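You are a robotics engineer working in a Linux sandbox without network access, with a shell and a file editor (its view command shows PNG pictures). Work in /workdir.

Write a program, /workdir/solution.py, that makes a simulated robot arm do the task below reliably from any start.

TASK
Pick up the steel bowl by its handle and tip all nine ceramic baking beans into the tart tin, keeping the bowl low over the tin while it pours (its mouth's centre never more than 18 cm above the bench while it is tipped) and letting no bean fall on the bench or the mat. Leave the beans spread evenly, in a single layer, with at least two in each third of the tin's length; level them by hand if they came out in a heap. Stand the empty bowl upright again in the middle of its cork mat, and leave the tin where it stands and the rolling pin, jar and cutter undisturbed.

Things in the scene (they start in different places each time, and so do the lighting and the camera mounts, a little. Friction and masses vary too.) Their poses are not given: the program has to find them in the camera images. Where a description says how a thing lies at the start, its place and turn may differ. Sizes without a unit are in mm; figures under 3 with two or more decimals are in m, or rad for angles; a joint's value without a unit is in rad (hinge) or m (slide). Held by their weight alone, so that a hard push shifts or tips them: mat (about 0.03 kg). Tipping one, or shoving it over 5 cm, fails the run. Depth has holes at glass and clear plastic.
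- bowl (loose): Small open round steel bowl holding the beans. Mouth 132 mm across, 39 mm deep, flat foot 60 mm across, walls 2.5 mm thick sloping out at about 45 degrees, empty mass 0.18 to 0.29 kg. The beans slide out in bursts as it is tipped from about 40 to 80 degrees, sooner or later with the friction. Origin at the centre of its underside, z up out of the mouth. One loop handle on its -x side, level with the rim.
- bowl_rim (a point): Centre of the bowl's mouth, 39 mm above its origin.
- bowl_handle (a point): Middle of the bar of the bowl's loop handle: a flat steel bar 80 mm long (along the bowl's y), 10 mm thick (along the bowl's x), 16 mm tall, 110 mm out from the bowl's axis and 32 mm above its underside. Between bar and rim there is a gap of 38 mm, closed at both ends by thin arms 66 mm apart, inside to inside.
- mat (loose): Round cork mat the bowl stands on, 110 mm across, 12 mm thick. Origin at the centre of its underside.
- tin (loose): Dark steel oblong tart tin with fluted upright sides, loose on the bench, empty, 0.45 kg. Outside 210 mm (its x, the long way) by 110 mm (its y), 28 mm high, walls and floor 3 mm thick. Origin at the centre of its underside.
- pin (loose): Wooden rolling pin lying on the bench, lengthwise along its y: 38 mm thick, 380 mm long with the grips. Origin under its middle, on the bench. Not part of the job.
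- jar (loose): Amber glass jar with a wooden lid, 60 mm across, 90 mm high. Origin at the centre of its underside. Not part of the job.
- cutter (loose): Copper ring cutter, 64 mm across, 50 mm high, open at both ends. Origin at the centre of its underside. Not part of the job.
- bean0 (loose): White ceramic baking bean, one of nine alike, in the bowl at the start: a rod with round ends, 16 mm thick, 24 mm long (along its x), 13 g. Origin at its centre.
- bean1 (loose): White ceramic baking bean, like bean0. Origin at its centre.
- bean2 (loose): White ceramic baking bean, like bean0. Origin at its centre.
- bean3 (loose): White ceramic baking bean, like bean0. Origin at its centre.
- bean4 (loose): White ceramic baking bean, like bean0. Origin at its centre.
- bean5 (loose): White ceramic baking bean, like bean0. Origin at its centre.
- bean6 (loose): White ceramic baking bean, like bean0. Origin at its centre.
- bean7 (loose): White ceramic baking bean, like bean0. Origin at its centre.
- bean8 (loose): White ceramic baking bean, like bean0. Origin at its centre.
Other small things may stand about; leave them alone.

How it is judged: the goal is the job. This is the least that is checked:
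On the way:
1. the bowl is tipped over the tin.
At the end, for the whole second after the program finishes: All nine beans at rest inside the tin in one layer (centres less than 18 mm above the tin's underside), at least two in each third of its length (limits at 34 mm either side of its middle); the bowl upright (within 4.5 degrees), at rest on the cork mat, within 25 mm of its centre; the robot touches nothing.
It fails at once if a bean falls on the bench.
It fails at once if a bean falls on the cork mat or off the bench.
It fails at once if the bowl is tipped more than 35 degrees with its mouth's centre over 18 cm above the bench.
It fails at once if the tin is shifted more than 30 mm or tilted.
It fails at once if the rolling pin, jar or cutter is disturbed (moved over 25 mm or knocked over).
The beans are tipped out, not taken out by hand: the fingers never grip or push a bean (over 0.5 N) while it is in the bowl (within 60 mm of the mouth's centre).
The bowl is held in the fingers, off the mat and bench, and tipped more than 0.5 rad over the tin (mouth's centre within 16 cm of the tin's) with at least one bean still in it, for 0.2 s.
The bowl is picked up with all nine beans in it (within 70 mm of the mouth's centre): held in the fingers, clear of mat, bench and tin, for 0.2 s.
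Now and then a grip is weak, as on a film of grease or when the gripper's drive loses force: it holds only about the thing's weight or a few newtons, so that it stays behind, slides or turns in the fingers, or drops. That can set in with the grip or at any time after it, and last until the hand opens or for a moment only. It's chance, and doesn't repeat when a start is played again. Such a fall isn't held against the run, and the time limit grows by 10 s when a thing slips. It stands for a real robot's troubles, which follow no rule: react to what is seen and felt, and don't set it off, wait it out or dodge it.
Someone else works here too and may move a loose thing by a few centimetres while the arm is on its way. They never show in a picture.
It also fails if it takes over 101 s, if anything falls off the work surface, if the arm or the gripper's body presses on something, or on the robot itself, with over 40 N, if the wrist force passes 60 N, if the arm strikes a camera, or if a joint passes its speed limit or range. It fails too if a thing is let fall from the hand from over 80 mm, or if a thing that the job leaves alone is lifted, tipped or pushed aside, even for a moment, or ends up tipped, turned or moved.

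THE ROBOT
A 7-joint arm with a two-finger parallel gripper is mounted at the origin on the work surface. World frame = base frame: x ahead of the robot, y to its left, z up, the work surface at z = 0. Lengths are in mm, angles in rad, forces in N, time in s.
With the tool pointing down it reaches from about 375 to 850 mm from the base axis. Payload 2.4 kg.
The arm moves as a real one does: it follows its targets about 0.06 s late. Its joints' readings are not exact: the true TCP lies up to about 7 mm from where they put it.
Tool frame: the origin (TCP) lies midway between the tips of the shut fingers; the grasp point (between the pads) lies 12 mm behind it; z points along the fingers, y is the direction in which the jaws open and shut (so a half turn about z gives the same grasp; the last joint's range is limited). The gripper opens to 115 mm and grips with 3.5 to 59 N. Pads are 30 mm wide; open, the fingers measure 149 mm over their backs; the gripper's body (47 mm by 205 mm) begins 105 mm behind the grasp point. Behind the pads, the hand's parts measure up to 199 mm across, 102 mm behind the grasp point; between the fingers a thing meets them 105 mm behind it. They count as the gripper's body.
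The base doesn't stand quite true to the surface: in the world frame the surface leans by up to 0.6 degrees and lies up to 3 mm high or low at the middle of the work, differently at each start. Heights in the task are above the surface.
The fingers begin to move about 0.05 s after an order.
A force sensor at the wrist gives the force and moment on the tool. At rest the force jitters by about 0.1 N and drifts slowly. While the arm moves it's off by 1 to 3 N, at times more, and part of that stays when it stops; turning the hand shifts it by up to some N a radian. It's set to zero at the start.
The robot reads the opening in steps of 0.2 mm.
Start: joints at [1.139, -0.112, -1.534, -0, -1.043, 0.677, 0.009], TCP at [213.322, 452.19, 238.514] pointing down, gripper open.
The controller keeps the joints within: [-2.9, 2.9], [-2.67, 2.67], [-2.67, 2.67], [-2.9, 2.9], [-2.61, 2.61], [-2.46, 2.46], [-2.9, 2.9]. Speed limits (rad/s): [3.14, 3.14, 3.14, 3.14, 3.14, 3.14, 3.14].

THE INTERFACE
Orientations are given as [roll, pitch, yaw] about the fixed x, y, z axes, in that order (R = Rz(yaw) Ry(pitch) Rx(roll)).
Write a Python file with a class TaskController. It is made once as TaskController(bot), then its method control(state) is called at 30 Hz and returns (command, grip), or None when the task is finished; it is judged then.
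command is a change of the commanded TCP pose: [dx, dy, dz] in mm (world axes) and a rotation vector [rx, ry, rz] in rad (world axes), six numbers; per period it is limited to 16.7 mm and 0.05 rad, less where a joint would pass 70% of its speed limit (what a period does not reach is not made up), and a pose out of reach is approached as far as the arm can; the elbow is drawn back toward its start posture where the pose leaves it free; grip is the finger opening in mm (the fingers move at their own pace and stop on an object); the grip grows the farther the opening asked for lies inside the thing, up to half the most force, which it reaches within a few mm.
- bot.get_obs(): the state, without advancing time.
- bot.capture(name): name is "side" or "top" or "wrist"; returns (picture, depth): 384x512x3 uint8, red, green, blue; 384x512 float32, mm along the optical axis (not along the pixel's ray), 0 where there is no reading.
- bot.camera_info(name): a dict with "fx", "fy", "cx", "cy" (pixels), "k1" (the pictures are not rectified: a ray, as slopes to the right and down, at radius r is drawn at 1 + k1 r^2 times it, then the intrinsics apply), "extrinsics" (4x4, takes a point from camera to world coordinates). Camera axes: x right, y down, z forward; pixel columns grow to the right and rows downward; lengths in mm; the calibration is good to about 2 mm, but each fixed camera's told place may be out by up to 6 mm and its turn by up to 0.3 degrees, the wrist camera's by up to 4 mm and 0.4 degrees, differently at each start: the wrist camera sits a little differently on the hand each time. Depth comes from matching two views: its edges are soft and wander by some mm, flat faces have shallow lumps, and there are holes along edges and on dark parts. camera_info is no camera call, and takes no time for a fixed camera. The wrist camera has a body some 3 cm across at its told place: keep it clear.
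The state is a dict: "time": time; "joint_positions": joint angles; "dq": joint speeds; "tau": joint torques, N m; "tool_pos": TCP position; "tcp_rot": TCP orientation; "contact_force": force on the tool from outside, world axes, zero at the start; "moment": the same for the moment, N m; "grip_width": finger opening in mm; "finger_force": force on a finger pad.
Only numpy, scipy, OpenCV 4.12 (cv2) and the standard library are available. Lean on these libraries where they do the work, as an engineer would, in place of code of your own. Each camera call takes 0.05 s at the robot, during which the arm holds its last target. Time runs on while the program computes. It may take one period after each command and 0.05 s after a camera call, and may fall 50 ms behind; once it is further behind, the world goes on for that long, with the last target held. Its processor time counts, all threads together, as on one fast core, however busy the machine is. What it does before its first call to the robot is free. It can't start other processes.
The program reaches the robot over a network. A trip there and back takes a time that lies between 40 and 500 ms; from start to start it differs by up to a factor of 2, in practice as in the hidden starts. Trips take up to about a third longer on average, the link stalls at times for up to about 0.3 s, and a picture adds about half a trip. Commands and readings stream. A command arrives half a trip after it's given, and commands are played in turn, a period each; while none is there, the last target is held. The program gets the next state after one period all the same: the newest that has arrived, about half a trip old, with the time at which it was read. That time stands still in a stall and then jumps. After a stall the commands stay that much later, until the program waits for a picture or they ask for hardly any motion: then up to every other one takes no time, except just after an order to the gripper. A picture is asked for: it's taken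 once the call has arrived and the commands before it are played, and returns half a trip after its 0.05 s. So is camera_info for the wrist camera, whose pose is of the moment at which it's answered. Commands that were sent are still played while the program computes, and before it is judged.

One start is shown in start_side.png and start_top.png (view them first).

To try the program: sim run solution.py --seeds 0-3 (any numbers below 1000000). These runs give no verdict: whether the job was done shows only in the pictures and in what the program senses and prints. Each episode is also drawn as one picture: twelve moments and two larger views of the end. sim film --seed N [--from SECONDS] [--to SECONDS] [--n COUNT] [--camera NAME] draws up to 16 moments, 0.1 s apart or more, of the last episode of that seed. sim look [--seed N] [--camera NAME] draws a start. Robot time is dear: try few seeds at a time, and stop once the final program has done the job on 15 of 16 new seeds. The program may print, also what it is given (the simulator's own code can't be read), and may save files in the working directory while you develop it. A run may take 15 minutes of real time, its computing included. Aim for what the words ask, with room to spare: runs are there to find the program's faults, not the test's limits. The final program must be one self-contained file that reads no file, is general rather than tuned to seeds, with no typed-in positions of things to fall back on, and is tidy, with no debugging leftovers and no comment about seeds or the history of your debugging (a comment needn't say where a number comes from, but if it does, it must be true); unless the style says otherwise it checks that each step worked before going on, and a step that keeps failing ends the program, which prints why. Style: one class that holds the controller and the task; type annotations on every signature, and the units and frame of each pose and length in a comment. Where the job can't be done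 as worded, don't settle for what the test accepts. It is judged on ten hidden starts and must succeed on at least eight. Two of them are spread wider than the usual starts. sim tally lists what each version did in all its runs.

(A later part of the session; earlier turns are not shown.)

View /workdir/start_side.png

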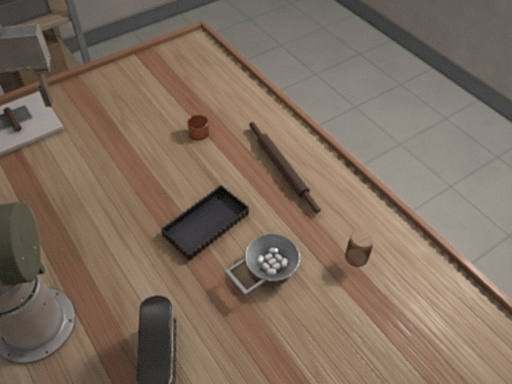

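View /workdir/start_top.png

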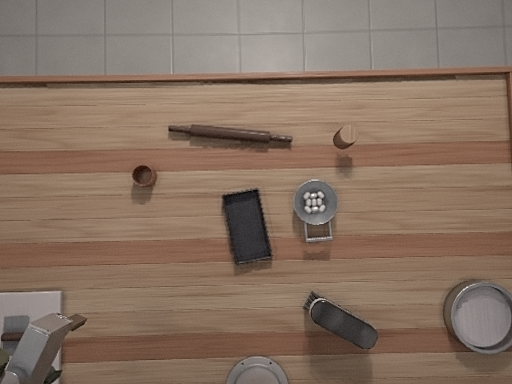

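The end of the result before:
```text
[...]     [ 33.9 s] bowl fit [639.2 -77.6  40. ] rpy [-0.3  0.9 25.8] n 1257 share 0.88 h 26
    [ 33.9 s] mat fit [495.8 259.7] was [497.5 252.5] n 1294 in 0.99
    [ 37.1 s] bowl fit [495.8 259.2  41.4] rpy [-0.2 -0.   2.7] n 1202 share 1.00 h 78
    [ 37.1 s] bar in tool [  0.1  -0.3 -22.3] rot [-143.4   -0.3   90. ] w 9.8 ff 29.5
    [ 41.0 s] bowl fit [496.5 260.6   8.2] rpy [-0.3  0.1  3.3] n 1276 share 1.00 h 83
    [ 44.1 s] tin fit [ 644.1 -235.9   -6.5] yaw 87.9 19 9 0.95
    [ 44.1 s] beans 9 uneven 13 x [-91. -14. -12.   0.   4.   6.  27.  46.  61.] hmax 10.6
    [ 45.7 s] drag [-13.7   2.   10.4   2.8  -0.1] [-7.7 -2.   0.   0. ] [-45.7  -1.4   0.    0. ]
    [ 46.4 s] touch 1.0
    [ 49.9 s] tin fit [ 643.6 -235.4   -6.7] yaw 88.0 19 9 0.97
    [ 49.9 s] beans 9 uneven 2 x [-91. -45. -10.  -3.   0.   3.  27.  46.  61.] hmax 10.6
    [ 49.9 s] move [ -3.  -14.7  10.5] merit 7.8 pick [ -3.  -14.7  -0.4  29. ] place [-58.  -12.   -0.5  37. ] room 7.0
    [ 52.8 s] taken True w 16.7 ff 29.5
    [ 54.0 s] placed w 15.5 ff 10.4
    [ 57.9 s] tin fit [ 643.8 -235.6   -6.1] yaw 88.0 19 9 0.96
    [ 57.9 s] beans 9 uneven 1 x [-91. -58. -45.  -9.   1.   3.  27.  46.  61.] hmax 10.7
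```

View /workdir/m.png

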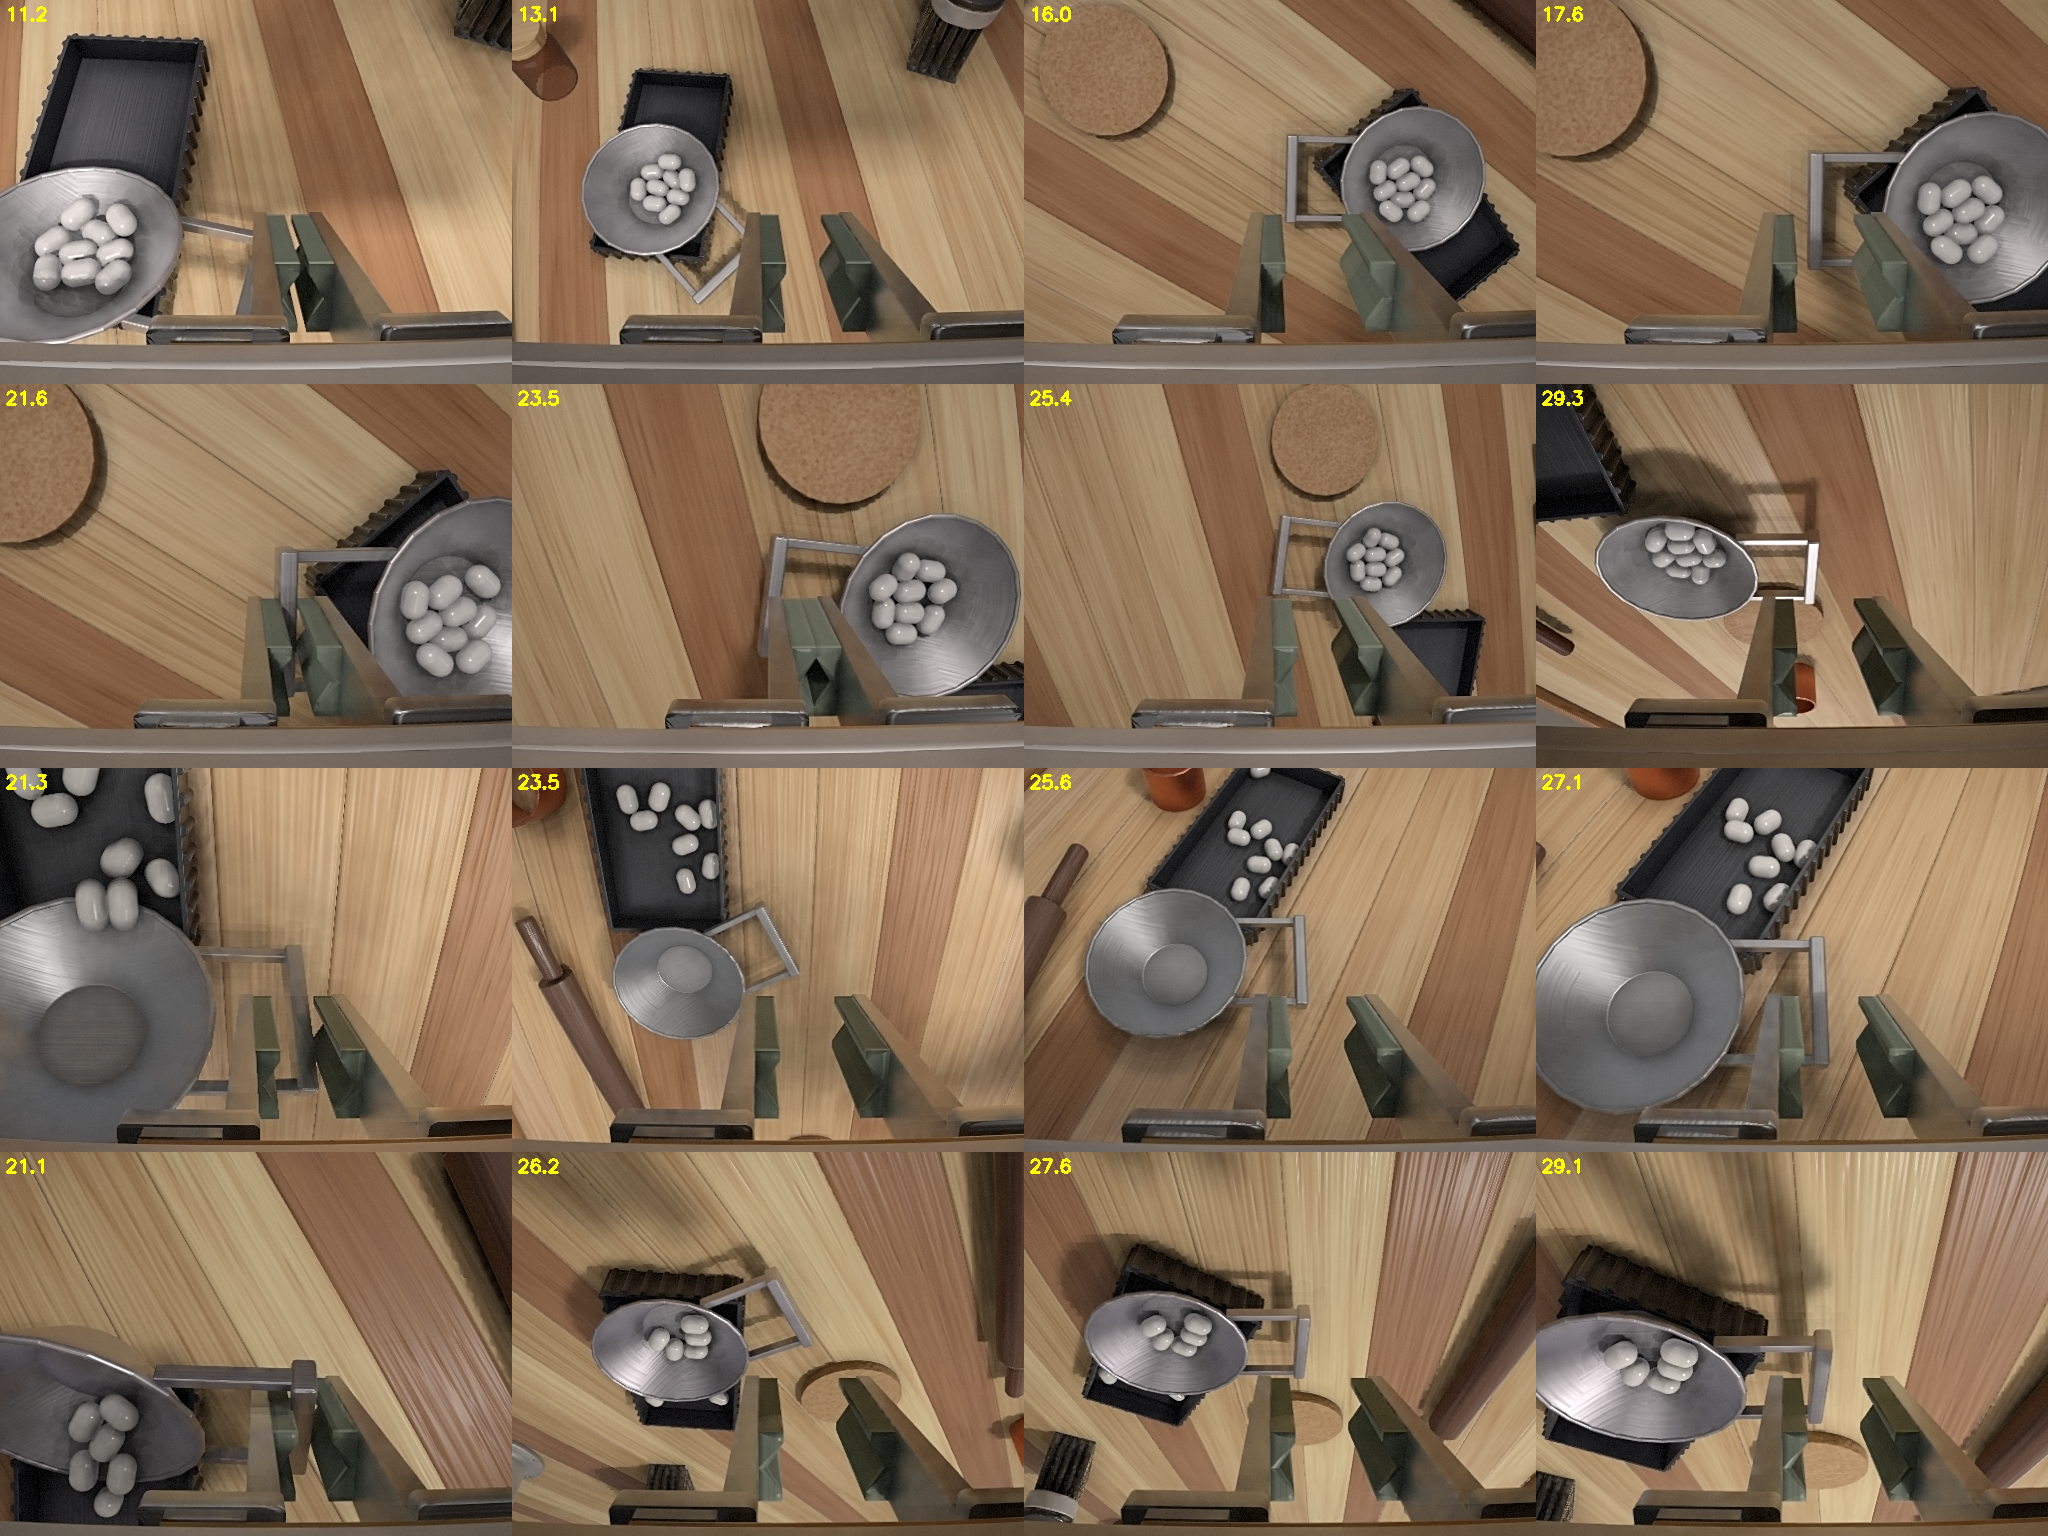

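```bash
cd /workdir; python3 - <<'E'
exec(open('/workdir/dev/ed.py').read())
rep('''"""Pour the baking beans from the bowl into the tart tin, level them, and put the bowl back.

Lengths are in mm, angles in rad, forces in N, moments in N m and times in s.  A pose is a 4x4
matrix that takes points from a thing's own frame to the world frame, unless its comment says
otherwise.  "Height" is measured from the bench, "z" in the world frame.
"""''','''"""Pour the baking beans from the bowl into the tart tin, put the bowl back, and level the beans.

The bowl is gripped across its handle's bar and rolled sideways, low over the tin, while its lip
is drawn along the tin.  Beans are then moved one by one until the tin's thirds hold three each.

Lengths are in mm, angles in rad, forces in N and times in s.  A pose is a 4x4 matrix that takes
points from a thing's own frame to the world frame, unless its comment says otherwise.
"Height" is measured from the bench, "z" in the world frame.
"""''')
cut('''        The tips reach GRASP_DEPTH past''','''    def _pour_pose''','''        `flip` (1 or -1) is the side of the tool's y axis that the bowl is on.  The tips reach GRASP_DEPTH
        past the bar, or as far as the bench or the tin allows, off the bar's middle if that helps.
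        """
        grasp = self._pose(0.0, roll=lean) @ self._pose(0.0, flip * np.pi / 2, np.pi)
        span = BAR_OPENING / 2 + 2 * FINGER_HALF[1]
        outline = [[x * FINGER_HALF[0], y * span, 0.0] for x in (-1, 0, 1) for y in (-1, -0.5, 0.5, 1)]
        options = []
        for slide in (0.0, -8.0, 8.0):  # mm along the bar
            grasp[:3, 3] = BAR_CENTRE + [0.0, slide, 0.0] + GRASP_DEPTH * grasp[:3, 2]
            tool = self.bowl @ grasp
            tips = self._world(tool, outline)
            over_tin = self._box_distance(self._local(self.tin, tips)[:, :2], TIN_WALL) < 7.0
            too_low = np.max(self.bench_z + np.where(over_tin, TIN_HEIGHT + 2.0, 4.5) - tips[:, 2])
            short = max(too_low, 0.0) / max(-tool[2, 2], 0.3)
            options.append((short + 0.5 * abs(slide), self._backed_off(grasp, short)))
        return min(options, key=lambda option: option[0])[1]

''')
cut('''        for _ in range(4):
            view = yield from self._look_from_wrist()''','''        self.held = np.linalg.inv(grasp)''','''        for look in range(4):  # close in, until two looks agree that the bowl has not been moved
            bar = self._world(self.bowl, BAR_CENTRE)
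            if not self._find_bowl((yield from self._look_from_wrist())):
                return False
            grasp = self._grasp(plan["flip"], plan["lean"])
            ready = self._backed_off(self.bowl @ grasp, 60.0)
            if look > 0 and np.linalg.norm(self._world(self.bowl, BAR_CENTRE) - bar) < 7.0:
                break
            in_line = self._backed_off(ready, np.clip(-self._local(ready, self.target[:3, 3])[2], 0.0, 60.0))
            yield from self._glide([in_line, ready], 160.0)
        else:
            return False
        at_mat_height = abs(self.bowl[2, 3] - self.bench_z - MAT_HEIGHT) < 3.0
        if at_mat_height and np.linalg.norm(self.bowl[:2, 3] - self.mat[:2, 3]) < 80.0:
            self.mat[:2, 3] = self.bowl[:2, 3]
''')
rep('''"grasp depth": np.sum((grasps[:, :3, 3] - BAR_CENTRE) * grasps[:, :3, 2], axis=1)[grip_index] / 20.0,''','''"grasp depth": (depths[grip_index] + 3.0) / 22.0,''')
rep('''        stages = np.array([self._bowl_stages''','''        depths = (BAR_CENTRE[2] - grasps[:, 2, 3]) / -grasps[:, 2, 2]  # mm of finger past the bar
        stages = np.array([self._bowl_stages''')
rep('''            overhead = self._pose([*self.bowl[:2, 3], 230.0], np.arctan2(self.bowl[1, 3], self.bowl[0, 3]) + np.pi, np.pi)
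''','''            x, y = self.bowl[:2, 3]
            overhead = self._pose([x, y, 230.0], np.arctan2(y, x) + np.pi, np.pi)
''')
rep('''            guesses = [np.array([top[0] + shift * np.cos(yaw), top[1] + shift * np.sin(yaw), top[2] - BEAN_RADIUS, yaw, 0.0])
''','''            guesses = [np.r_[top + [shift * np.cos(yaw), shift * np.sin(yaw), -BEAN_RADIUS], yaw, 0.0]
''')
rep('''            yield from self._glide([at(pick, hover + 4.0), at(place, hover + 4.0), at(place, 31.0)], 120.0, 1.25, ease=0.4)
''','''            across = [at(pick, hover + 4.0), at(place, hover + 4.0), at(place, TIN_HEIGHT + 3.0)]
            yield from self._glide(across, 120.0, 1.25, ease=0.4)
''')
cut('''        fits = [self._robust_fit(residuals, [*self._world''','''        place = min(fits''','''        fits = []
        for along, scales in ((0.0, (5.0, 2.5)), (-25.0, (25.0, 8.0, 2.5)), (25.0, (25.0, 8.0, 2.5))):
            start = [*self._world(self.tin, [along, 0.0, 0.0])[:2], 100.0 * self._yaw(self.tin)]
            fits.append(self._robust_fit(residuals, start, scales))
''')
rep('''            if self.emptied and self._bowl_is_back(view):
                return
''','''            if self.emptied and self._bowl_is_back(view):
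                off = np.linalg.norm(self.bowl[:2, 3] - self.mat[:2, 3])
                self._say(f"the empty bowl stands {off:.0f} mm from the middle of its mat")
                return
''')
rep('''HAND_POINTS = np.array([[0, y, z] for y in (-85, -45, 0, 45, 85) for z in (-140, -185)]
                       + [[0, 0, -40], [0, 0, -85], [0, 0, -260], [-76, 23, -193.0]])
''','''CAMERA_PLACE = np.array([-76.0, 23.0, -193.0])
HAND_POINTS = np.array([[0, y, z] for y in (-85, -45, 0, 45, 85) for z in (-140, -185)]  # spheres that fill it
                       + [[0, 0, -40], [0, 0, -85], [0, 0, -260], CAMERA_PLACE])
''')
rep('''            yield from self._travel(self._pose(self.tin[:3, 3] + [0.0, 0.0, 90.0], self._yaw(self.tin) + turn, np.pi)
                                    @ self._pose([54.0, -23.0, 0.0]))
''','''            above = self._pose(self.tin[:3, 3] + [0.0, 0.0, 90.0], self._yaw(self.tin) + turn, np.pi)
            yield from self._travel(above @ self._pose([54.0, -CAMERA_PLACE[1], 0.0]))  # the tin clear of the fingers
''')
rep('''        self.bowl = np.eye(4)
        self.tin = np.eye(4)
        self.mat = np.eye(4)                # turned as the bowl stood on it at the start
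''','''        self.bowl = np.eye(4)               # bowl's pose
        self.tin = np.eye(4)                # tin's pose
        self.mat = np.eye(4)                # mat's pose, turned as the bowl stood on it at the start
''')
rep('''        self.emptied = False
        self.deadline = TIME_LIMIT          # s
''','''        self.emptied = False                # whether the bowl was empty when last put down
        self.deadline = TIME_LIMIT          # time by which the task must end, s
''')
rep("    def _tool_pose(self) -> Array:\n",'''    def _tool_pose(self) -> Array:
        """The TCP's pose as last read."""
''')
rep('''        """Move the empty hand straight to `pose`, turning it the way the last joint's range allows."""''','''        """Move the empty hand to the TCP `pose` at `speed` mm/s, turning it as the last joint's range allows."""''')
rep('''        """Lay the shut finger tips lightly on a bean and draw it along."""
        def at(hand: Array, above: float) -> Array:
''','''        """Lay the shut finger tips lightly on a bean and draw it from the hand `start` to `end`."""
        def at(hand: Array, above: float) -> Array:  # TCP pose with the tips `above` mm over the bean's top
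''')
rep('''        """Take a bean and set it down elsewhere in the tin; returns whether it was taken."""
        def at(hand: Array, height: float) -> Array:
''','''        """Take a bean with the hand `pick` and leave it with `place`; returns whether it was taken."""
        def at(hand: Array, height: float) -> Array:  # TCP pose with the tips at `height` mm
''')
rep('''with its tips at `height` mm."""
        place''','''with its tips at `height` mm.

        `base_yaw` is the tool's world yaw at which the jaws' axis lies along the tin.
        """
        place''')
rep('''        """The bean whose move evens the spread best, with the hands that take it and leave it."""''','''        """The bean whose move evens the spread best, with the hands that take it and leave it.

        `angles` are those that the jaws' axis may take to the tin's x axis.
        """''')
rep('''        def moved(change: Array) -> Array:
''','''        def moved(change: Array) -> Array:  # in the bowl's frame; mm and hundredths of a rad
''')
rep('''        def placed(place: Array) -> Array:
''','''        def placed(place: Array) -> Array:  # from world x, y (mm) and yaw in hundredths of a rad
''')
rep('''        def gap(poses: Array, points: Array) -> Array:
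''','''        def gap(poses: Array, points: Array) -> Array:  # per row of poses: mm from their points to the obstacles
''')
rep('''        """Move the held bowl through `poses`, going on after a brief slip; False if the grip is lost."""''','''        """Move the held bowl through `poses`, as _glide, going on after a brief slip; False if it is lost."""''')
save()
E
sed -n 292,900p solution.py | grep -v "#DBG" | head -330
```

```bash
cd /workdir; sed -n 292,905p solution.py | grep -v "#DBG" | tail -n +331;  awk 'length>120 && !/#DBG/{print FILENAME": "FNR}' solution.py
```

```text
        """
        picture, depth = self.bot.capture(camera)
        self.state = self.bot.get_obs()
        carrier = self._tool_pose() if camera == "wrist" else np.eye(4)
        if camera not in self.rays:
            info = self.bot.camera_info(camera)
            matrix = np.array([[info["fx"], 0, info["cx"]], [0, info["fy"], info["cy"]], [0, 0, 1.0]])
            pixels = np.indices(depth.shape, dtype=np.float32)[::-1].reshape(2, -1).T
            slopes = cv2.undistortPoints(pixels[:, None].copy(), matrix, np.array([info["k1"], 0, 0, 0]))
            self.rays[camera] = np.c_[slopes[:, 0], np.ones(depth.size)]
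            self.mounts[camera] = np.linalg.inv(carrier) @ info["extrinsics"]
        points = self._world(carrier @ self.mounts[camera], self.rays[camera] * depth.reshape(-1, 1))
        filled = np.where(depth > 0, depth, cv2.medianBlur(depth, 3))
        sharp = cv2.morphologyEx(filled, cv2.MORPH_GRADIENT, np.ones((3, 3))) < 0.03 * depth
        keep = (depth.ravel() > 0) & (points[:, 2] > -30.0)
        points = points[keep]
        bench = self._fit_bench(points[::23])
        return {"points": points, "heights": points[:, 2] - points[:, :2] @ bench[:2] - bench[2],
                "grey": cv2.cvtColor(picture, cv2.COLOR_RGB2GRAY).ravel()[keep],
                "sharp": sharp.ravel()[keep], "bench": bench, "far": camera != "wrist"}

    def _look_from_wrist(self) -> Steps:
        """Let the arm come to rest and return the wrist camera's view."""
        yield from self._wait(0.25)
        view = self._look("wrist")
        gap = np.linalg.inv(self.target) @ self._tool_pose()
        drifted = np.linalg.norm(gap[:3, 3]) > 1.2 or Rotation.from_matrix(gap[:3, :3]).magnitude() > 0.006
        if drifted and np.abs(self.state["dq"]).max() < 0.03:
            self.target = self._tool_pose()
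        return view

    def _look_from_afar(self) -> list[View]:
        """Both fixed cameras' views, lined up with the wrist camera's on the bowl where it shows."""
        views = []
        for camera in ("top", "side"):
            view = self._look(camera)
            seen = self._fit_bowl(view, self.bowl)
            shift = np.zeros(3) if seen is None else self.bowl[:3, 3] - seen[:3, 3]
            if np.linalg.norm(shift) < 25.0:
                self.mounts[camera][:2, 3] += shift[:2]
                view["points"][:, :2] += shift[:2]
            views.append(view)
        return views

    def _calibrate_wrist(self) -> None:
        """Correct the wrist camera's place on the hand by where it sees the wide open fingers."""
        view = self._look("wrist")
        points = self._local(self._tool_pose(), view["points"][view["sharp"] & (view["heights"] > 100.0)])
        error = np.zeros(3)
        for slack in (6.0, 3.0):
            x, y, z = (points - error).T
            out = np.abs(y) - self.state["grip_width"] / 2  # mm from the pad's face into the finger
            flank = (np.abs(x + FINGER_HALF[0]) < slack) & (np.abs(out - 8.0) < 6.0) & (np.abs(z + 40.0) < 15.0)
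            inner = (np.abs(out - PAD_THICKNESS) < slack) & (np.abs(x) < 8.0) & (np.abs(z + 76.0) < 6.0)
            heel = (np.abs(z + PAD_LENGTH) < slack) & (np.abs(out - 5.0) < 2.5) & (np.abs(np.abs(x) - 9.0) < 3.0)
            faces = [x[flank], y[inner & (y > 0)], y[inner & (y < 0)], z[heel]]
            if min(len(face) for face in faces) < 15:
                return
            near, left, right, back = (np.median(face) for face in faces)
            error += [near + FINGER_HALF[0], (left + right) / 2, back + PAD_LENGTH]
        self.mounts["wrist"][:3, 3] -= error

    @staticmethod
    def _fit_bench(points: Array) -> Array:
        """(a, b, c) of the plane z = a x + b y + c (mm, world) through the points near z = 0."""
        points = points[(np.abs(points[:, 2]) < 22.0) & (np.hypot(points[:, 0], points[:, 1]) < 950.0)]
        if len(points) < 50:
            return np.zeros(3)
        terms = np.c_[points[:, :2], np.ones(len(points))]
        plane = np.array([0.0, 0.0, np.median(points[:, 2])])
        for band in (9.0, 5.0, 3.0, 2.0):
            near = np.abs(terms @ plane - points[:, 2]) < band
            plane = np.linalg.lstsq(terms[near], points[near, 2], rcond=None)[0]
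        return plane

    @staticmethod
    def _bench_z(view: View, place: Array) -> float:
        """World z (mm) of the bench at the world x, y of `place`."""
        return float(view["bench"] @ [place[0], place[1], 1.0])

    @staticmethod
    def _thin(points: Array, count: int) -> Array:
        return points[::max(1, len(points) // count)]

    @staticmethod
    def _robust_fit(residuals: Callable[[Array], Array], start: Any, scales: tuple[float, ...]) -> Array:
        """Least squares that ignores residuals well beyond each of `scales` (mm) in turn."""
        for scale in scales:
            offset = np.asarray(start, float) - 5.0  # the solver's first step is as long as its start
            start = offset + least_squares(lambda x: residuals(offset + x), start - offset, loss="arctan",
                                           f_scale=scale, max_nfev=12, ftol=1e-3).x
        return start

    def _search(self, view: View, low: float, high: float, outline: Callable[[Array], Array],
                yaws: Array) -> Array:
        """Pose on the bench at which a thin `outline` best matches what is `low` to `high` mm tall.

        `outline` gives the signed distance (mm) from x, y in the thing's frame to that outline.
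        """
        cell, corner, size = 5.0, np.array([200.0, -700.0]), np.array([160, 280])
        cells = np.round((view["points"][:, :2] - corner) / cell).astype(int)
        chosen = (view["heights"] > low) & (view["heights"] < high) & np.all((cells >= 0) & (cells < size), 1)
        grid = np.zeros(size, np.float32)
        grid[tuple(cells[chosen].T)] = 1.0
        offsets = np.stack(np.mgrid[-28:29, -28:29], -1) * cell
        best = (-np.inf, np.eye(4))
        for yaw in yaws:
            distance = np.abs(outline(offsets @ self._pose(0.0, yaw)[:2, :2]))
            on, off = distance < 5.0, (distance > 12.0) & (distance < 22.0)
            kernel = (on / on.sum() - off / off.sum()).astype(np.float32)
            score = cv2.filter2D(grid, -1, kernel, borderType=cv2.BORDER_CONSTANT)
            peak = np.unravel_index(score.argmax(), score.shape)
            if score[peak] > best[0]:
                place = corner + cell * np.array(peak)
                best = score[peak], self._pose([*place, self._bench_z(view, place)], yaw)
        return best[1]

    def _handle_distance(self, points: Array) -> Array:
        """Signed distance (mm) from points in the bowl's frame to its handle."""
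        mirrored = np.c_[points[:, 0], np.abs(points[:, 1]), points[:, 2]]
        return np.minimum(self._box_distance(points - BAR_CENTRE, BAR_HALF),
                          self._box_distance(mirrored - STRUT_CENTRE, STRUT_HALF))

    def _bowl_distance(self, points: Array, solid: bool = False) -> Array:
        """Distance (mm) from points in the bowl's frame to its inside surface or its handle.

        A `solid` handle is met anywhere within it, so a fit cannot settle on its hidden faces.
        """
        radius, z = np.hypot(points[:, 0], points[:, 1]), points[:, 2]
        handle = self._handle_distance(points)
        distance = np.maximum(handle + 1.0, 0.0) if solid else np.abs(handle)
        for (r0, z0), (dr, dz) in zip(BOWL_PROFILE, np.diff(BOWL_PROFILE, axis=0)):
            along = np.clip(((radius - r0) * dr + (z - z0) * dz) / (dr * dr + dz * dz), 0.0, 1.0)
            distance = np.minimum(distance, np.hypot(radius - r0 - along * dr, z - z0 - along * dz))
        return distance

    def _off_hand(self, points: Array) -> Array:
        """Which world points are not on the fingers or the gripper's body."""
        x, y, z = self._local(self._tool_pose(), points).T
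        out = np.abs(y) - self.state["grip_width"] / 2
        fingers = (np.abs(x) < 20.0) & (out > -2.0) & (out < 22.0) & (z < 6.0)
        return ~(fingers | (np.abs(x) < 40.0) & (np.abs(y) < 115.0) & (z < -95.0))

    def _bowl_points(self, view: View, guess: Array) -> Array:
        """World points of a view that may lie on a bowl near `guess`."""
        chosen = (view["heights"] > 17.0) & (view["sharp"] | view["far"])
        points = view["points"][chosen]
        points = points[np.linalg.norm(self._local(guess, points) - [-20.0, 0.0, 25.0], axis=1) < 150.0]
        return self._thin(points[self._off_hand(points)], 1200)

    def _align_bowl(self, points: Array, pose: Array, scales: tuple[float, ...], free: int) -> Array:
        """Move `pose` onto world `points`, in the first `free` of x, y, z, yaw, roll and pitch."""
        def moved(change: Array) -> Array:  # in the bowl's frame; mm and hundredths of a rad
            x, y, z, yaw, roll, pitch = np.r_[change, np.zeros(6 - free)]
            step = np.eye(4)
            step[:3, :3] = Rotation.from_rotvec(np.array([roll, pitch, yaw]) / 100.0).as_matrix()
            step[:3, 3] = [x, y, z]
            return pose @ step

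        for scale in scales:
            rough, local = scale > 2.0, self._local(pose, points)
            among_beans = (np.hypot(local[:, 0], local[:, 1]) < 46.0) & (local[:, 2] < 29.0)
            used = points[~among_beans] if rough else points
            if len(used) > 20:
                pose = moved(self._robust_fit(
                    lambda change: self._bowl_distance(self._local(moved(change), used), rough),
                    np.zeros(free), (scale,)))
        return pose

    def _bowl_support(self, points: Array, pose: Array, slack: float) -> tuple[float, int]:
        """The share of the points in the bowl's upper wall that lie on it, and how many are on the handle."""
        local = self._local(pose, points)
        radius = np.hypot(local[:, 0], local[:, 1])
        matched = self._bowl_distance(local) < slack
        wall = (radius > 46.0) & (radius < RIM_RADIUS - 3.0) & (local[:, 2] > 5.0) & (local[:, 2] < 55.0)
        return np.sum(matched & wall) / max(wall.sum(), 100), int(np.sum(matched & (radius > RIM_RADIUS + 8.0)))

    def _fit_bowl(self, view: View, guess: Array) -> Optional[Array]:
        """The bowl's pose, close to `guess`; None if the view does not bear that out.

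        A fixed camera's view is only good for the bowl's position, not for its turn.
        """
        far, points = view["far"], self._bowl_points(view, guess)
        if len(points) < 200:
            return None
        if far:
            pose = self._align_bowl(points, guess, (10.0, 4.0), 3)
        else:
            pose = self._turn_to_handle(points, self._align_bowl(points, guess, (5.0, 2.5), 6))
            pose = self._align_bowl(points, pose, (3.0, 1.5), 6)
        share, on_handle = self._bowl_support(points, pose, 5.0 if far else 2.5)
        return pose if share > 0.7 and (far or on_handle >= 20) else None

    def _turn_to_handle(self, points: Array, pose: Array) -> Array:
        """`pose` turned about the bowl's axis so that its handle lies on the most world points."""
        local = self._local(pose, points)
        local = local[np.hypot(local[:, 0], local[:, 1]) > RIM_RADIUS + 8.0]
        yaws = np.radians(np.arange(0, 360, 3))
        turned = local @ Rotation.from_euler("z", yaws[:, None]).as_matrix()
        scores = (5.0 - self._handle_distance(turned.reshape(-1, 3))).clip(min=0.0).reshape(len(yaws), -1).sum(axis=1)
        return pose @ self._pose(0.0, yaws[np.argmax(scores)])

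    def _find_bowl(self, view: View) -> bool:
        """Update the bowl's pose from a wrist view, even if it has been moved or has fallen askew."""
        pose = self._fit_bowl(view, self.bowl)
        if pose is None:
            points = self._bowl_points(view, self.bowl)
            high = points[points[:, 2] > self._bench_z(view, self.bowl[:3, 3]) + TIN_HEIGHT + 3.0]
            tips = [(0.0, 0.0)] + [(yaw, 0.7) for yaw in np.arange(6) * np.pi / 3]
            for yaw, tip in tips if len(high) > 100 else []:
                start = self._pose(np.median(high, axis=0), yaw, tip) @ self._pose([0.0, 0.0, -28.0])
                start = self._align_bowl(self._thin(high, 300), start, (25.0, 10.0, 2.0), 6)
                pose = self._fit_bowl(view, start)
                if pose is not None:
                    break
        if pose is not None:
            self.bowl, self.bench_z = pose, self._bench_z(view, pose[:3, 3])
        return pose is not None

    def _unclaimed(self, points: Array) -> Array:
        """Those of the world points that are neither on the bowl nor on an obstacle."""
        keep = self._bowl_distance(self._local(self.bowl, points)) > 10.0
        if len(self.obstacles):
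            keep &= cKDTree(self.obstacles[:, :2]).query(points[:, :2], distance_upper_bound=16.0)[0] > 16.0
        return points[keep]

    def _fit_tin(self, views: list[View]) -> bool:
        """Update the tin's pose from the top of its wall; False if too little of it shows."""
        points = []
        for view in views:
            low = 13.0 if view["far"] else 20.0  # from afar the thin wall blurs and looks lower
            wall = view["points"][(view["heights"] > low) & (view["heights"] < TIN_HEIGHT + 4.0)]
            wall = wall[self._box_distance(self._local(self.tin, wall)[:, :2], TIN_WALL) < 60.0]
            points.append(self._thin(self._unclaimed(wall), 900))
        points = np.vstack(points)
        if len(points) < 60:
            return False

        def placed(place: Array) -> Array:  # from world x, y (mm) and yaw in hundredths of a rad
            return self._pose([place[0], place[1], self._bench_z(views[0], place)], place[2] / 100.0)

        def residuals(place: Array) -> Array:
            return self._box_distance(self._local(placed(place), points)[:, :2], TIN_WALL)

        fits = []
        for along, scales in ((0.0, (5.0, 2.5)), (-25.0, (25.0, 8.0, 2.5)), (25.0, (25.0, 8.0, 2.5))):
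            start = [*self._world(self.tin, [along, 0.0, 0.0])[:2], 100.0 * self._yaw(self.tin)]
            fits.append(self._robust_fit(residuals, start, scales))
        place = min(fits, key=lambda fit: np.minimum(np.abs(residuals(fit)), 4.0).sum())
        x, y, _ = self._local(placed(place), points[np.abs(residuals(place)) < 4.0]).T
        side_seen = len(np.unique(np.round(x[np.abs(x) < TIN_WALL[0] - 12.0] / 10.0)))  # in 10 mm pieces
        end_seen = len(np.unique(np.round(y[np.abs(y) < TIN_WALL[1] - 12.0] / 10.0)))
        if side_seen < 10 or end_seen < 5 or len(x) < 0.3 * len(points):
            return False
        self.tin = placed(place)
        return True

    def _fit_mat(self, views: list[View]) -> bool:
        """Update the mat's place from its top and the bare bench round it; False if it is hidden."""
        tops, bare = [], []
        for view in views:
            near = view["sharp"] & (np.linalg.norm(view["points"][:, :2] - self.mat[:2, 3], axis=1) < 110.0)
            top = view["points"][near & (np.abs(view["heights"] - MAT_HEIGHT) < 3.0)]
            top = top[self._box_distance(self._local(self.tin, top)[:, :2], TIN_WALL) > 15.0]
            tops.append(self._thin(self._unclaimed(top)[:, :2], 500))
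            bare.append(self._thin(view["points"][near & (view["heights"] < 3.0), :2], 1500))
        tops, bare = np.vstack(tops), np.vstack(bare)
        if len(tops) < 150:
            return False

        def residuals(centre: Array) -> Array:
            return np.r_[np.maximum(0.0, np.linalg.norm(tops - centre, axis=1) - MAT_RADIUS),
                         np.maximum(0.0, MAT_RADIUS - np.linalg.norm(bare - centre, axis=1)),
                         0.2 * (centre - self.mat[:2, 3])]

        centre = self._robust_fit(residuals, self.mat[:2, 3], (25.0, 8.0, 3.0))
        if np.mean(residuals(centre)[:len(tops)] < 4.0) < 0.6:
            return False
        self.mat[:2, 3] = centre
        return True

    def _beans_in_bowl(self, view: View) -> bool:
        """Whether a wrist view shows something standing proud of the bowl's inside."""
        points = self._local(self.bowl, view["points"][view["sharp"] & (view["heights"] > 8.0)])
        radius = np.hypot(points[:, 0], points[:, 1])
        proud = points[:, 2] - np.interp(radius, *BOWL_PROFILE.T)
        return bool(np.sum((radius < 58.0) & (proud > 8.0) & (proud < 30.0)) > 60)

    def _survey(self) -> None:
        """Find the bowl, the tin and the obstacles from a fixed camera."""
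        for camera in ("top", "side", "top"):
            view = self._look(camera)
            self.tin = self._search(view, 9.0, 34.0, lambda xy: self._box_distance(xy, TIN_WALL),
                                    np.radians(np.arange(0, 180, 6)))
            guess = self._search(view, 36.0, 62.0, lambda xy: np.linalg.norm(xy, axis=-1) - 58.0, np.zeros(1))
            bowl = self._fit_bowl(view, self._shifted(guess, [0.0, 0.0, MAT_HEIGHT]))
            if bowl is not None and self._fit_tin([view]):
                break
        else:
            raise RuntimeError("the bowl or the tin cannot be found")
        self.bowl = self._turn_to_handle(self._bowl_points(view, bowl), bowl)
        self.bench_z = self._bench_z(view, bowl[:3, 3])
        self.mat = self._pose([*bowl[:2, 3], self.bench_z], self._yaw(self.bowl))
        points = view["points"][(view["heights"] > 14.0) & view["sharp"]]
        points = np.unique(np.round(points / 10.0), axis=0) * 10.0
        arm = self._forward(np.array([self.state["joint_positions"]]))[0][0]
        arm = np.vstack([np.linspace(start, end, 6) for start, end in itertools.pairwise(arm)])
        points = points[(cKDTree(arm).query(points)[0] > 150.0)
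                        & (self._bowl_distance(self._local(self.bowl, points)) > 28.0)
                        & (self._box_distance(self._local(self.tin, points)[:, :2], TIN_WALL) > 22.0)]
        self.obstacles = np.vstack([points, points * [1.0, 1.0, 0.6]])  # tops, and the unseen sides below

    # ------------------------------------------------------------------ planning the pour

    def _grasp(self, flip: float, lean: float) -> Array:
        """TCP pose in the bowl's frame: jaws across the bar, fingers leaning by `lean` toward its +y.

        `flip` (1 or -1) is the side of the tool's y axis that the bowl is on.  The tips reach GRASP_DEPTH
        past the bar, or as far as the bench or the tin allows, off the bar's middle if that helps.
        """
        grasp = self._pose(0.0, roll=lean) @ self._pose(0.0, flip * np.pi / 2, np.pi)
        span = BAR_OPENING / 2 + 2 * FINGER_HALF[1]
        outline = [[x * FINGER_HALF[0], y * span, 0.0] for x in (-1, 0, 1) for y in (-1, -0.5, 0.5, 1)]
        options = []
        for slide in (0.0, -8.0, 8.0):  # mm along the bar
            grasp[:3, 3] = BAR_CENTRE + [0.0, slide, 0.0] + GRASP_DEPTH * grasp[:3, 2]
            tool = self.bowl @ grasp
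            tips = self._world(tool, outline)
            over_tin = self._box_distance(self._local(self.tin, tips)[:, :2], TIN_WALL) < 7.0
            too_low = np.max(self.bench_z + np.where(over_tin, TIN_HEIGHT + 2.0, 4.5) - tips[:, 2])
```

```text
            short = max(too_low, 0.0) / max(-tool[2, 2], 0.3)
            options.append((short + 0.5 * abs(slide), self._backed_off(grasp, short)))
        return min(options, key=lambda option: option[0])[1]

    def _pour_pose(self, plan: Plan, tip: float) -> Array:
        """The bowl's pose when it is tipped by `tip` over the tin, as low as it can safely be.

        It tips toward plan["heading"] (from the tin's x axis), over the plan["side"] of its y axis.
        """
        pose = self._pose(0.0, plan["heading"] - plan["side"] * np.pi / 2, -plan["side"] * tip)
        lip = self._world(pose, [0.0, plan["side"] * RIM_RADIUS, RIM_Z])
        along = np.sign(np.cos(plan["heading"])) * np.interp(tip, SWEEP_TIPS, SWEEP)
        pose[:2, 3] = [along, -20.0 * np.sin(plan["heading"])] - lip[:2]
        shell = self._world(pose, BOWL_SHELL)
        inset = -self._box_distance(shell[:, :2], TIN_INSIDE)
        least = np.interp(inset, [WALL_CLEARANCE, 2.0 * WALL_CLEARANCE], [TIN_HEIGHT + WALL_CLEARANCE, LIP_HEIGHT])
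        pose[2, 3] = max(np.max(least - shell[:, 2]), CARRY_HEIGHT - 100.0 * tip)
        return self.tin @ pose

    def _carry_path(self, start: Array, end: Array, z: float) -> list[Array]:
        """Upright bowl poses at world `z` (mm) from above `start` to above `end`."""
        turn = self._wrap(self._yaw(end) - self._yaw(start))
        return [self._pose([*(start[:2, 3] + share * (end[:2, 3] - start[:2, 3])), z],
                           self._yaw(start) + share * turn) for share in np.linspace(0.0, 1.0, 6)]

    def _righting_path(self, tipped: Array, height: float) -> list[Array]:
        """Bowl poses from `tipped` back to upright, with the lowest point at `height` mm throughout."""
        roll = np.arctan2(tipped[2, 1], tipped[2, 2])
        path = []
        for back in np.linspace(0.0, roll, 10):
            pose = tipped @ self._pose([0.0, 0.0, 30.0], roll=-back) @ self._pose([0.0, 0.0, -30.0])
            pose[2, 3] += self.tin[2, 3] + height - self._world(pose, BOWL_SHELL)[:, 2].min()
            path.append(pose)
        return path

    def _bowl_stages(self, route: Plan) -> list[Array]:
        """Poses that the bowl passes through, from where it is until it is back on the mat."""
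        z = self.tin[2, 3] + CARRY_HEIGHT + route["raise"]
        if route["pour"]:
            pours = [self._pour_pose(route, tip) for tip in (0.0, SWEEP_TIPS[0], SWEEP_TIPS[-1], FULL_TIP)]
            there = [*self._carry_path(self.bowl, pours[0], z), *pours[1:]]
            there.append(self._righting_path(there[-1], CARRY_HEIGHT)[-1])
        else:
            there = [self._pose([*self.bowl[:2, 3], z], self._yaw(self.bowl))] * 10
        return [self.bowl, *there, *self._carry_path(there[-1], self.mat, z)[1:]]

    def _plan(self) -> Plan:
        """The way to handle the bowl that leaves the most room to the arm's limits and the obstacles.

        "flip", "lean": see _grasp; "side", "heading": see _pour_pose; "skew": the heading's angle
        to the tin's length; "raise": mm to carry it higher than usual; "pour": 0 to take it
        straight to the mat, because it is empty or lies too badly for a grip that can pour.
        """
        routes = [{"pour": 0.0, "skew": 0.0, "raise": extra} for extra in (0.0, 30.0)]
        on_mat = np.linalg.norm(self.bowl[:2, 3] - self.mat[:2, 3]) < 20.0 and self._tilt(self.bowl) < 0.1
        if not self.emptied:
            routes = ([] if on_mat else routes) + [
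                {"pour": 1.0, "side": side, "heading": end + skew, "skew": skew, "raise": extra}
                for side, end, skew, extra in itertools.product(
                    (1.0, -1.0), (0.0, np.pi), (0.0, -0.45, 0.45, -0.9, 0.9), (0.0, 30.0))]
        grips = [{"flip": flip, "lean": lean} for flip in (1.0, -1.0) for lean in (-0.65, -0.42, 0.0, 0.42, 0.65)]
        grasps = np.array([self._grasp(**grip) for grip in grips])
        depths = (BAR_CENTRE[2] - grasps[:, 2, 3]) / -grasps[:, 2, 2]  # mm of finger past the bar
        stages = np.array([self._bowl_stages(route) for route in routes])
        route_index, grip_index = np.array([
            (i, j) for i, route in enumerate(routes) for j, grip in enumerate(grips)
            if not route["pour"] or grip["lean"] * route["side"] > 0.0]).T
        plans = [{**routes[i], **grips[j]} for i, j in zip(route_index, grip_index)]
        tools = stages[route_index] @ grasps[grip_index, None]
        joints = [self._inverse(tools[:, 0])]
        for stage in range(1, tools.shape[1]):
            joints.append(self._inverse(tools[:, stage], joints[-1]))
        joints = np.stack(joints, 1)
        arm = self._forward(joints.reshape(-1, 7))[0].reshape(*joints.shape[:2], 8, 3)
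        tree = cKDTree(self.obstacles)

        def gap(poses: Array, points: Array) -> Array:  # per row of poses: mm from their points to the obstacles
            placed = points @ poses[..., :3, :3].swapaxes(-1, -2) + poses[..., None, :3, 3]
            return tree.query(placed, distance_upper_bound=65.0)[0].min(axis=(1, 2))

        # Each margin is 0 at the limit and 1 where there is room enough.
        margins = {
            "joint range": (JOINT_LIMITS - np.abs(joints)).min(axis=(1, 2)) / 0.35,
            "reach": (905.0 - np.linalg.norm(arm[:, :, 5] - arm[:, :, 1], axis=-1)).min(1) / 50.0,
            "arm's base": (np.linalg.norm(arm[:, :, 5, :2], axis=-1) - 200.0).min(1) / 100.0,
            "wrist height": (arm[:, :, 4:6, 2].min(axis=(1, 2)) - 200.0) / 80.0,
            "hand": (gap(tools, HAND_POINTS) - 32.0) / 30.0,
            "bowl": (gap(stages[:, 1:], BOWL_SHELL[::5]) - 5.0)[route_index] / 20.0,
            "grasp depth": (depths[grip_index] + 3.0) / 22.0,
        }
        cost = sum(10.0 * np.maximum(0.0, 1.0 - margin) ** 2 for margin in margins.values())
        cost += 0.15 * np.abs(np.diff(joints, axis=1)).max(axis=2).sum(axis=1)
        cost += [0.5 * (p["flip"] < 0) + 3.0 * abs(p["skew"]) + p["raise"] / 30.0 - 2.5 * p["pour"] for p in plans]
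        best = int(np.argmin(cost))
        tightest = min(margins, key=lambda name: margins[name][best])
        if margins[tightest][best] < -0.2:
            raise RuntimeError(f"there is no safe way to handle the bowl ({tightest})")
        return plans[best]

    # ------------------------------------------------------------------ handling the bowl

    def _slipped(self) -> bool:
        """Whether the fingers no longer sit on the bar as they did when they took it."""
        return abs(self.state["grip_width"] - self.held_width) > 1.5 or self.state["finger_force"] < 15.0

    def _check_hold(self) -> Steps:
        """Measure how the bowl sits in the hand; returns the view, or None if it is not held firmly."""
        view = yield from self._look_from_wrist()
        self.bowl = self._tool_pose() @ self.held
        if self._slipped() or not self._find_bowl(view):
            return None
        self.held = np.linalg.inv(self._tool_pose()) @ self.bowl
        return view

    def _move_bowl(self, poses: list[Array], speed: float, turn: float = 0.9) -> Steps:
        """Move the held bowl through `poses`, as _glide, going on after a brief slip; False if it is lost."""
        for _ in range(3):
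            path = [pose @ np.linalg.inv(self.held) for pose in poses]
            if (yield from self._glide(path, speed, turn, self._slipped)):
                self.bowl = poses[-1]
                return True
            self._say("the grip on the bowl gave way")
            self.deadline = TIME_LIMIT + SLIP_ALLOWANCE
            poses = poses[int(np.argmin([np.linalg.norm((pose - self.target) * [100.0, 100.0, 100.0, 1.0])
                                         for pose in path])):]
            if (yield from self._check_hold()) is None:
                break
        return False

    def _pick_up(self, plan: Plan) -> Steps:
        """Take the bowl by its handle and lift it; returns whether it is held well."""
        self.opening = BAR_OPENING
        yield from self._travel(self._backed_off(self.bowl @ self._grasp(plan["flip"], plan["lean"]), 150.0))
        for look in range(4):  # close in, until two looks agree that the bowl has not been moved
            bar = self._world(self.bowl, BAR_CENTRE)
            if not self._find_bowl((yield from self._look_from_wrist())):
                return False
            grasp = self._grasp(plan["flip"], plan["lean"])
            ready = self._backed_off(self.bowl @ grasp, 60.0)
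            if look > 0 and np.linalg.norm(self._world(self.bowl, BAR_CENTRE) - bar) < 7.0:
                break
            in_line = self._backed_off(ready, np.clip(-self._local(ready, self.target[:3, 3])[2], 0.0, 60.0))
            yield from self._glide([in_line, ready], 160.0)
        else:
            return False
        at_mat_height = abs(self.bowl[2, 3] - self.bench_z - MAT_HEIGHT) < 3.0
        if at_mat_height and np.linalg.norm(self.bowl[:2, 3] - self.mat[:2, 3]) < 80.0:
            self.mat[:2, 3] = self.bowl[:2, 3]
        self.held = np.linalg.inv(grasp)
        if not (yield from self._glide([ready, self.bowl @ grasp], 55.0, stop=self._bump_guard(6.0))):
            return False
        yield from self._close(0.0)
        self.held_width = self.state["grip_width"]
        if abs(self.held_width - 2.0 * BAR_HALF[0]) > 2.5:
            return False
        lift = max(15.0, self.bench_z + CARRY_HEIGHT + 3.0 - self._world(self.bowl, BOWL_SHELL)[:, 2].min())
        if not (yield from self._move_bowl([self._shifted(self.bowl, [0.0, 0.0, lift])], 50.0)):
            return False
        if (yield from self._check_hold()) is None:
            return False
        return bool(np.linalg.norm((self.held @ grasp)[:3, 3]) < 8.0)  # the bar has not slid in the pads

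    def _carry(self, goal: Array, extra: float, speed: float) -> Steps:
        """Carry the bowl upright to above the pose `goal`, `extra` mm higher than usual, at `speed` mm/s.

        Returns the wrist view there, or None if the grip is lost.
        """
        z = self.bench_z + CARRY_HEIGHT + extra + BENCH_SLOPE * np.linalg.norm(goal[:2, 3] - self.bowl[:2, 3])
        if not (yield from self._move_bowl(self._carry_path(self.bowl, goal, z), speed)):
            return None
        return (yield from self._check_hold())

    def _pour(self, plan: Plan) -> Steps:
        """Tip the beans along the tin and right the bowl again; returns whether it is still held."""
        located = self._fit_tin(self._look_from_afar())
        view = yield from self._carry(self._pour_pose(plan, 0.0), plan["raise"], 170.0)
        if view is None:
            return False
        self.tin[2, 3] = self._bench_z(view, self.tin[:3, 3])
        if not (self._fit_tin([view, *self._look_from_afar()]) or located):
            raise RuntimeError("the tin cannot be seen well enough to pour")
        for first, last, speed, turn in ((0.0, SAFE_TIP, 100.0, 0.6), (SAFE_TIP, SWEEP_TIPS[0], 60.0, 0.25),
                                         (SWEEP_TIPS[0], SWEEP_TIPS[-1], 22.0, 0.1),
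                                         (SWEEP_TIPS[-1], FULL_TIP, 70.0, 0.25)):
            path = [self._pour_pose(plan, tip) for tip in np.linspace(first, last, 15)]
            if not (yield from self._move_bowl(path, speed, turn)):
                return False
            if last in (SAFE_TIP, FULL_TIP):
                view = yield from self._check_hold()
                if view is None:
                    return False
                if last == SAFE_TIP:
                    self._fit_tin([view, *self._look_from_afar()])
        if not (yield from self._move_bowl(self._righting_path(self.bowl, CARRY_HEIGHT), 150.0)):
            return False
        return (yield from self._check_hold()) is not None

    def _put_back(self, plan: Plan) -> Steps:
        """Stand the bowl on the middle of its mat; returns whether it was held all the way."""
        self._fit_mat(self._look_from_afar())
        view = yield from self._carry(self.mat, plan["raise"], 190.0)
        if view is None:
            return False
        self._fit_mat([view])
        rest = self._pose([*self.mat[:2, 3], self.bench_z + MAT_HEIGHT], self._yaw(self.mat))
        above = self._shifted(rest, [0.0, 0.0, self.bowl[2, 3] - rest[2, 3]])
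        if not (yield from self._move_bowl([above, self._shifted(rest, [0.0, 0.0, 5.0])], 70.0)):
            return False
        yield from self._glide([self._shifted(rest, [0.0, 0.0, -2.0]) @ np.linalg.inv(self.held)], 16.0,
                               stop=self._bump_guard(4.0), ease=0.25)
        self.bowl = rest
        return True

    def _set_down_here(self) -> Steps:
        """With a failing grip: right the hand and lower it until the bowl rests on what is below."""
        bowl = self.target @ self.held
        if self._tilt(bowl) > 0.4 and self._box_distance(self._local(self.tin, bowl[:3, 3])[:2], TIN_WALL) < 40.0:
            path = self._righting_path(bowl, TIN_HEIGHT + 2.0)
            yield from self._glide([pose @ np.linalg.inv(self.held) for pose in path], 120.0, 0.9)
            bowl = path[-1]
        below = MAT_HEIGHT if np.linalg.norm(bowl[:2, 3] - self.mat[:2, 3]) < MAT_RADIUS + FOOT_RADIUS else TIN_FLOOR
        drop = min(self._world(bowl, BOWL_SHELL)[:, 2].min() - below, self.target[2, 3] - 14.0) - self.bench_z
        if drop > 0.0:
            yield from self._glide([self._shifted(self.target, [0.0, 0.0, -drop])], 25.0,
                                   stop=self._bump_guard(4.0), ease=0.25)
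        self.bowl = self.target @ self.held

    def _let_go(self) -> Steps:
        """Open the fingers, draw them out of the handle and find the bowl again; returns the view."""
        if self.state["grip_width"] > 4.0:
            yield from self._open(BAR_OPENING)
        clear = self._shifted(self._backed_off(self.target, 110.0), [0.0, 0.0, 40.0])
        yield from self._glide([self._backed_off(self.target, 55.0), clear], 160.0)
        self.opening = BAR_OPENING
        view = yield from self._look_from_wrist()
        if not self._find_bowl(view):
            x, y = self.bowl[:2, 3]
            overhead = self._pose([x, y, 230.0], np.arctan2(y, x) + np.pi, np.pi)
            yield from self._travel(overhead @ self._pose([40.0, -20.0, 0.0]))
            view = yield from self._look_from_wrist()
            if not self._find_bowl(view):
                raise RuntimeError("the bowl cannot be found again")
        return view

    def _bowl_is_back(self, view: View) -> bool:
        """Whether the bowl stands upright on the middle of its mat."""
        self._fit_mat([view])
        return bool(np.linalg.norm(self.bowl[:2, 3] - self.mat[:2, 3]) < 15.0
                    and abs(self.bowl[2, 3] - self.bench_z - MAT_HEIGHT) < 4.0 and self._tilt(self.bowl) < 0.06)

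    def _empty_bowl(self) -> Steps:
        """Pour and put the bowl back, taking it again whenever the grip fails or beans are left."""
        for _ in range(6):
            plan = self._plan()
            done = yield from self._pick_up(plan)
            if done and plan["pour"]:
                done = yield from self._pour(plan)
            if done:
                done = yield from self._put_back(plan)
            if not done:
                self._say("the bowl is not held well: taking it again")
                if self.state["grip_width"] > 4.0 and self.state["finger_force"] > 1.0 and self.opening == 0.0:
                    yield from self._set_down_here()
            view = yield from self._let_go()
            self.emptied = not self._beans_in_bowl(view)
            if self.emptied and self._bowl_is_back(view):
                off = np.linalg.norm(self.bowl[:2, 3] - self.mat[:2, 3])
                self._say(f"the empty bowl stands {off:.0f} mm from the middle of its mat")
                return
            self._fit_tin([view])
        raise RuntimeError("the bowl could not be emptied and put back")

    # ------------------------------------------------------------------ levelling the beans

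    @staticmethod
    def _bean_cores(beans: Array) -> Array:
```

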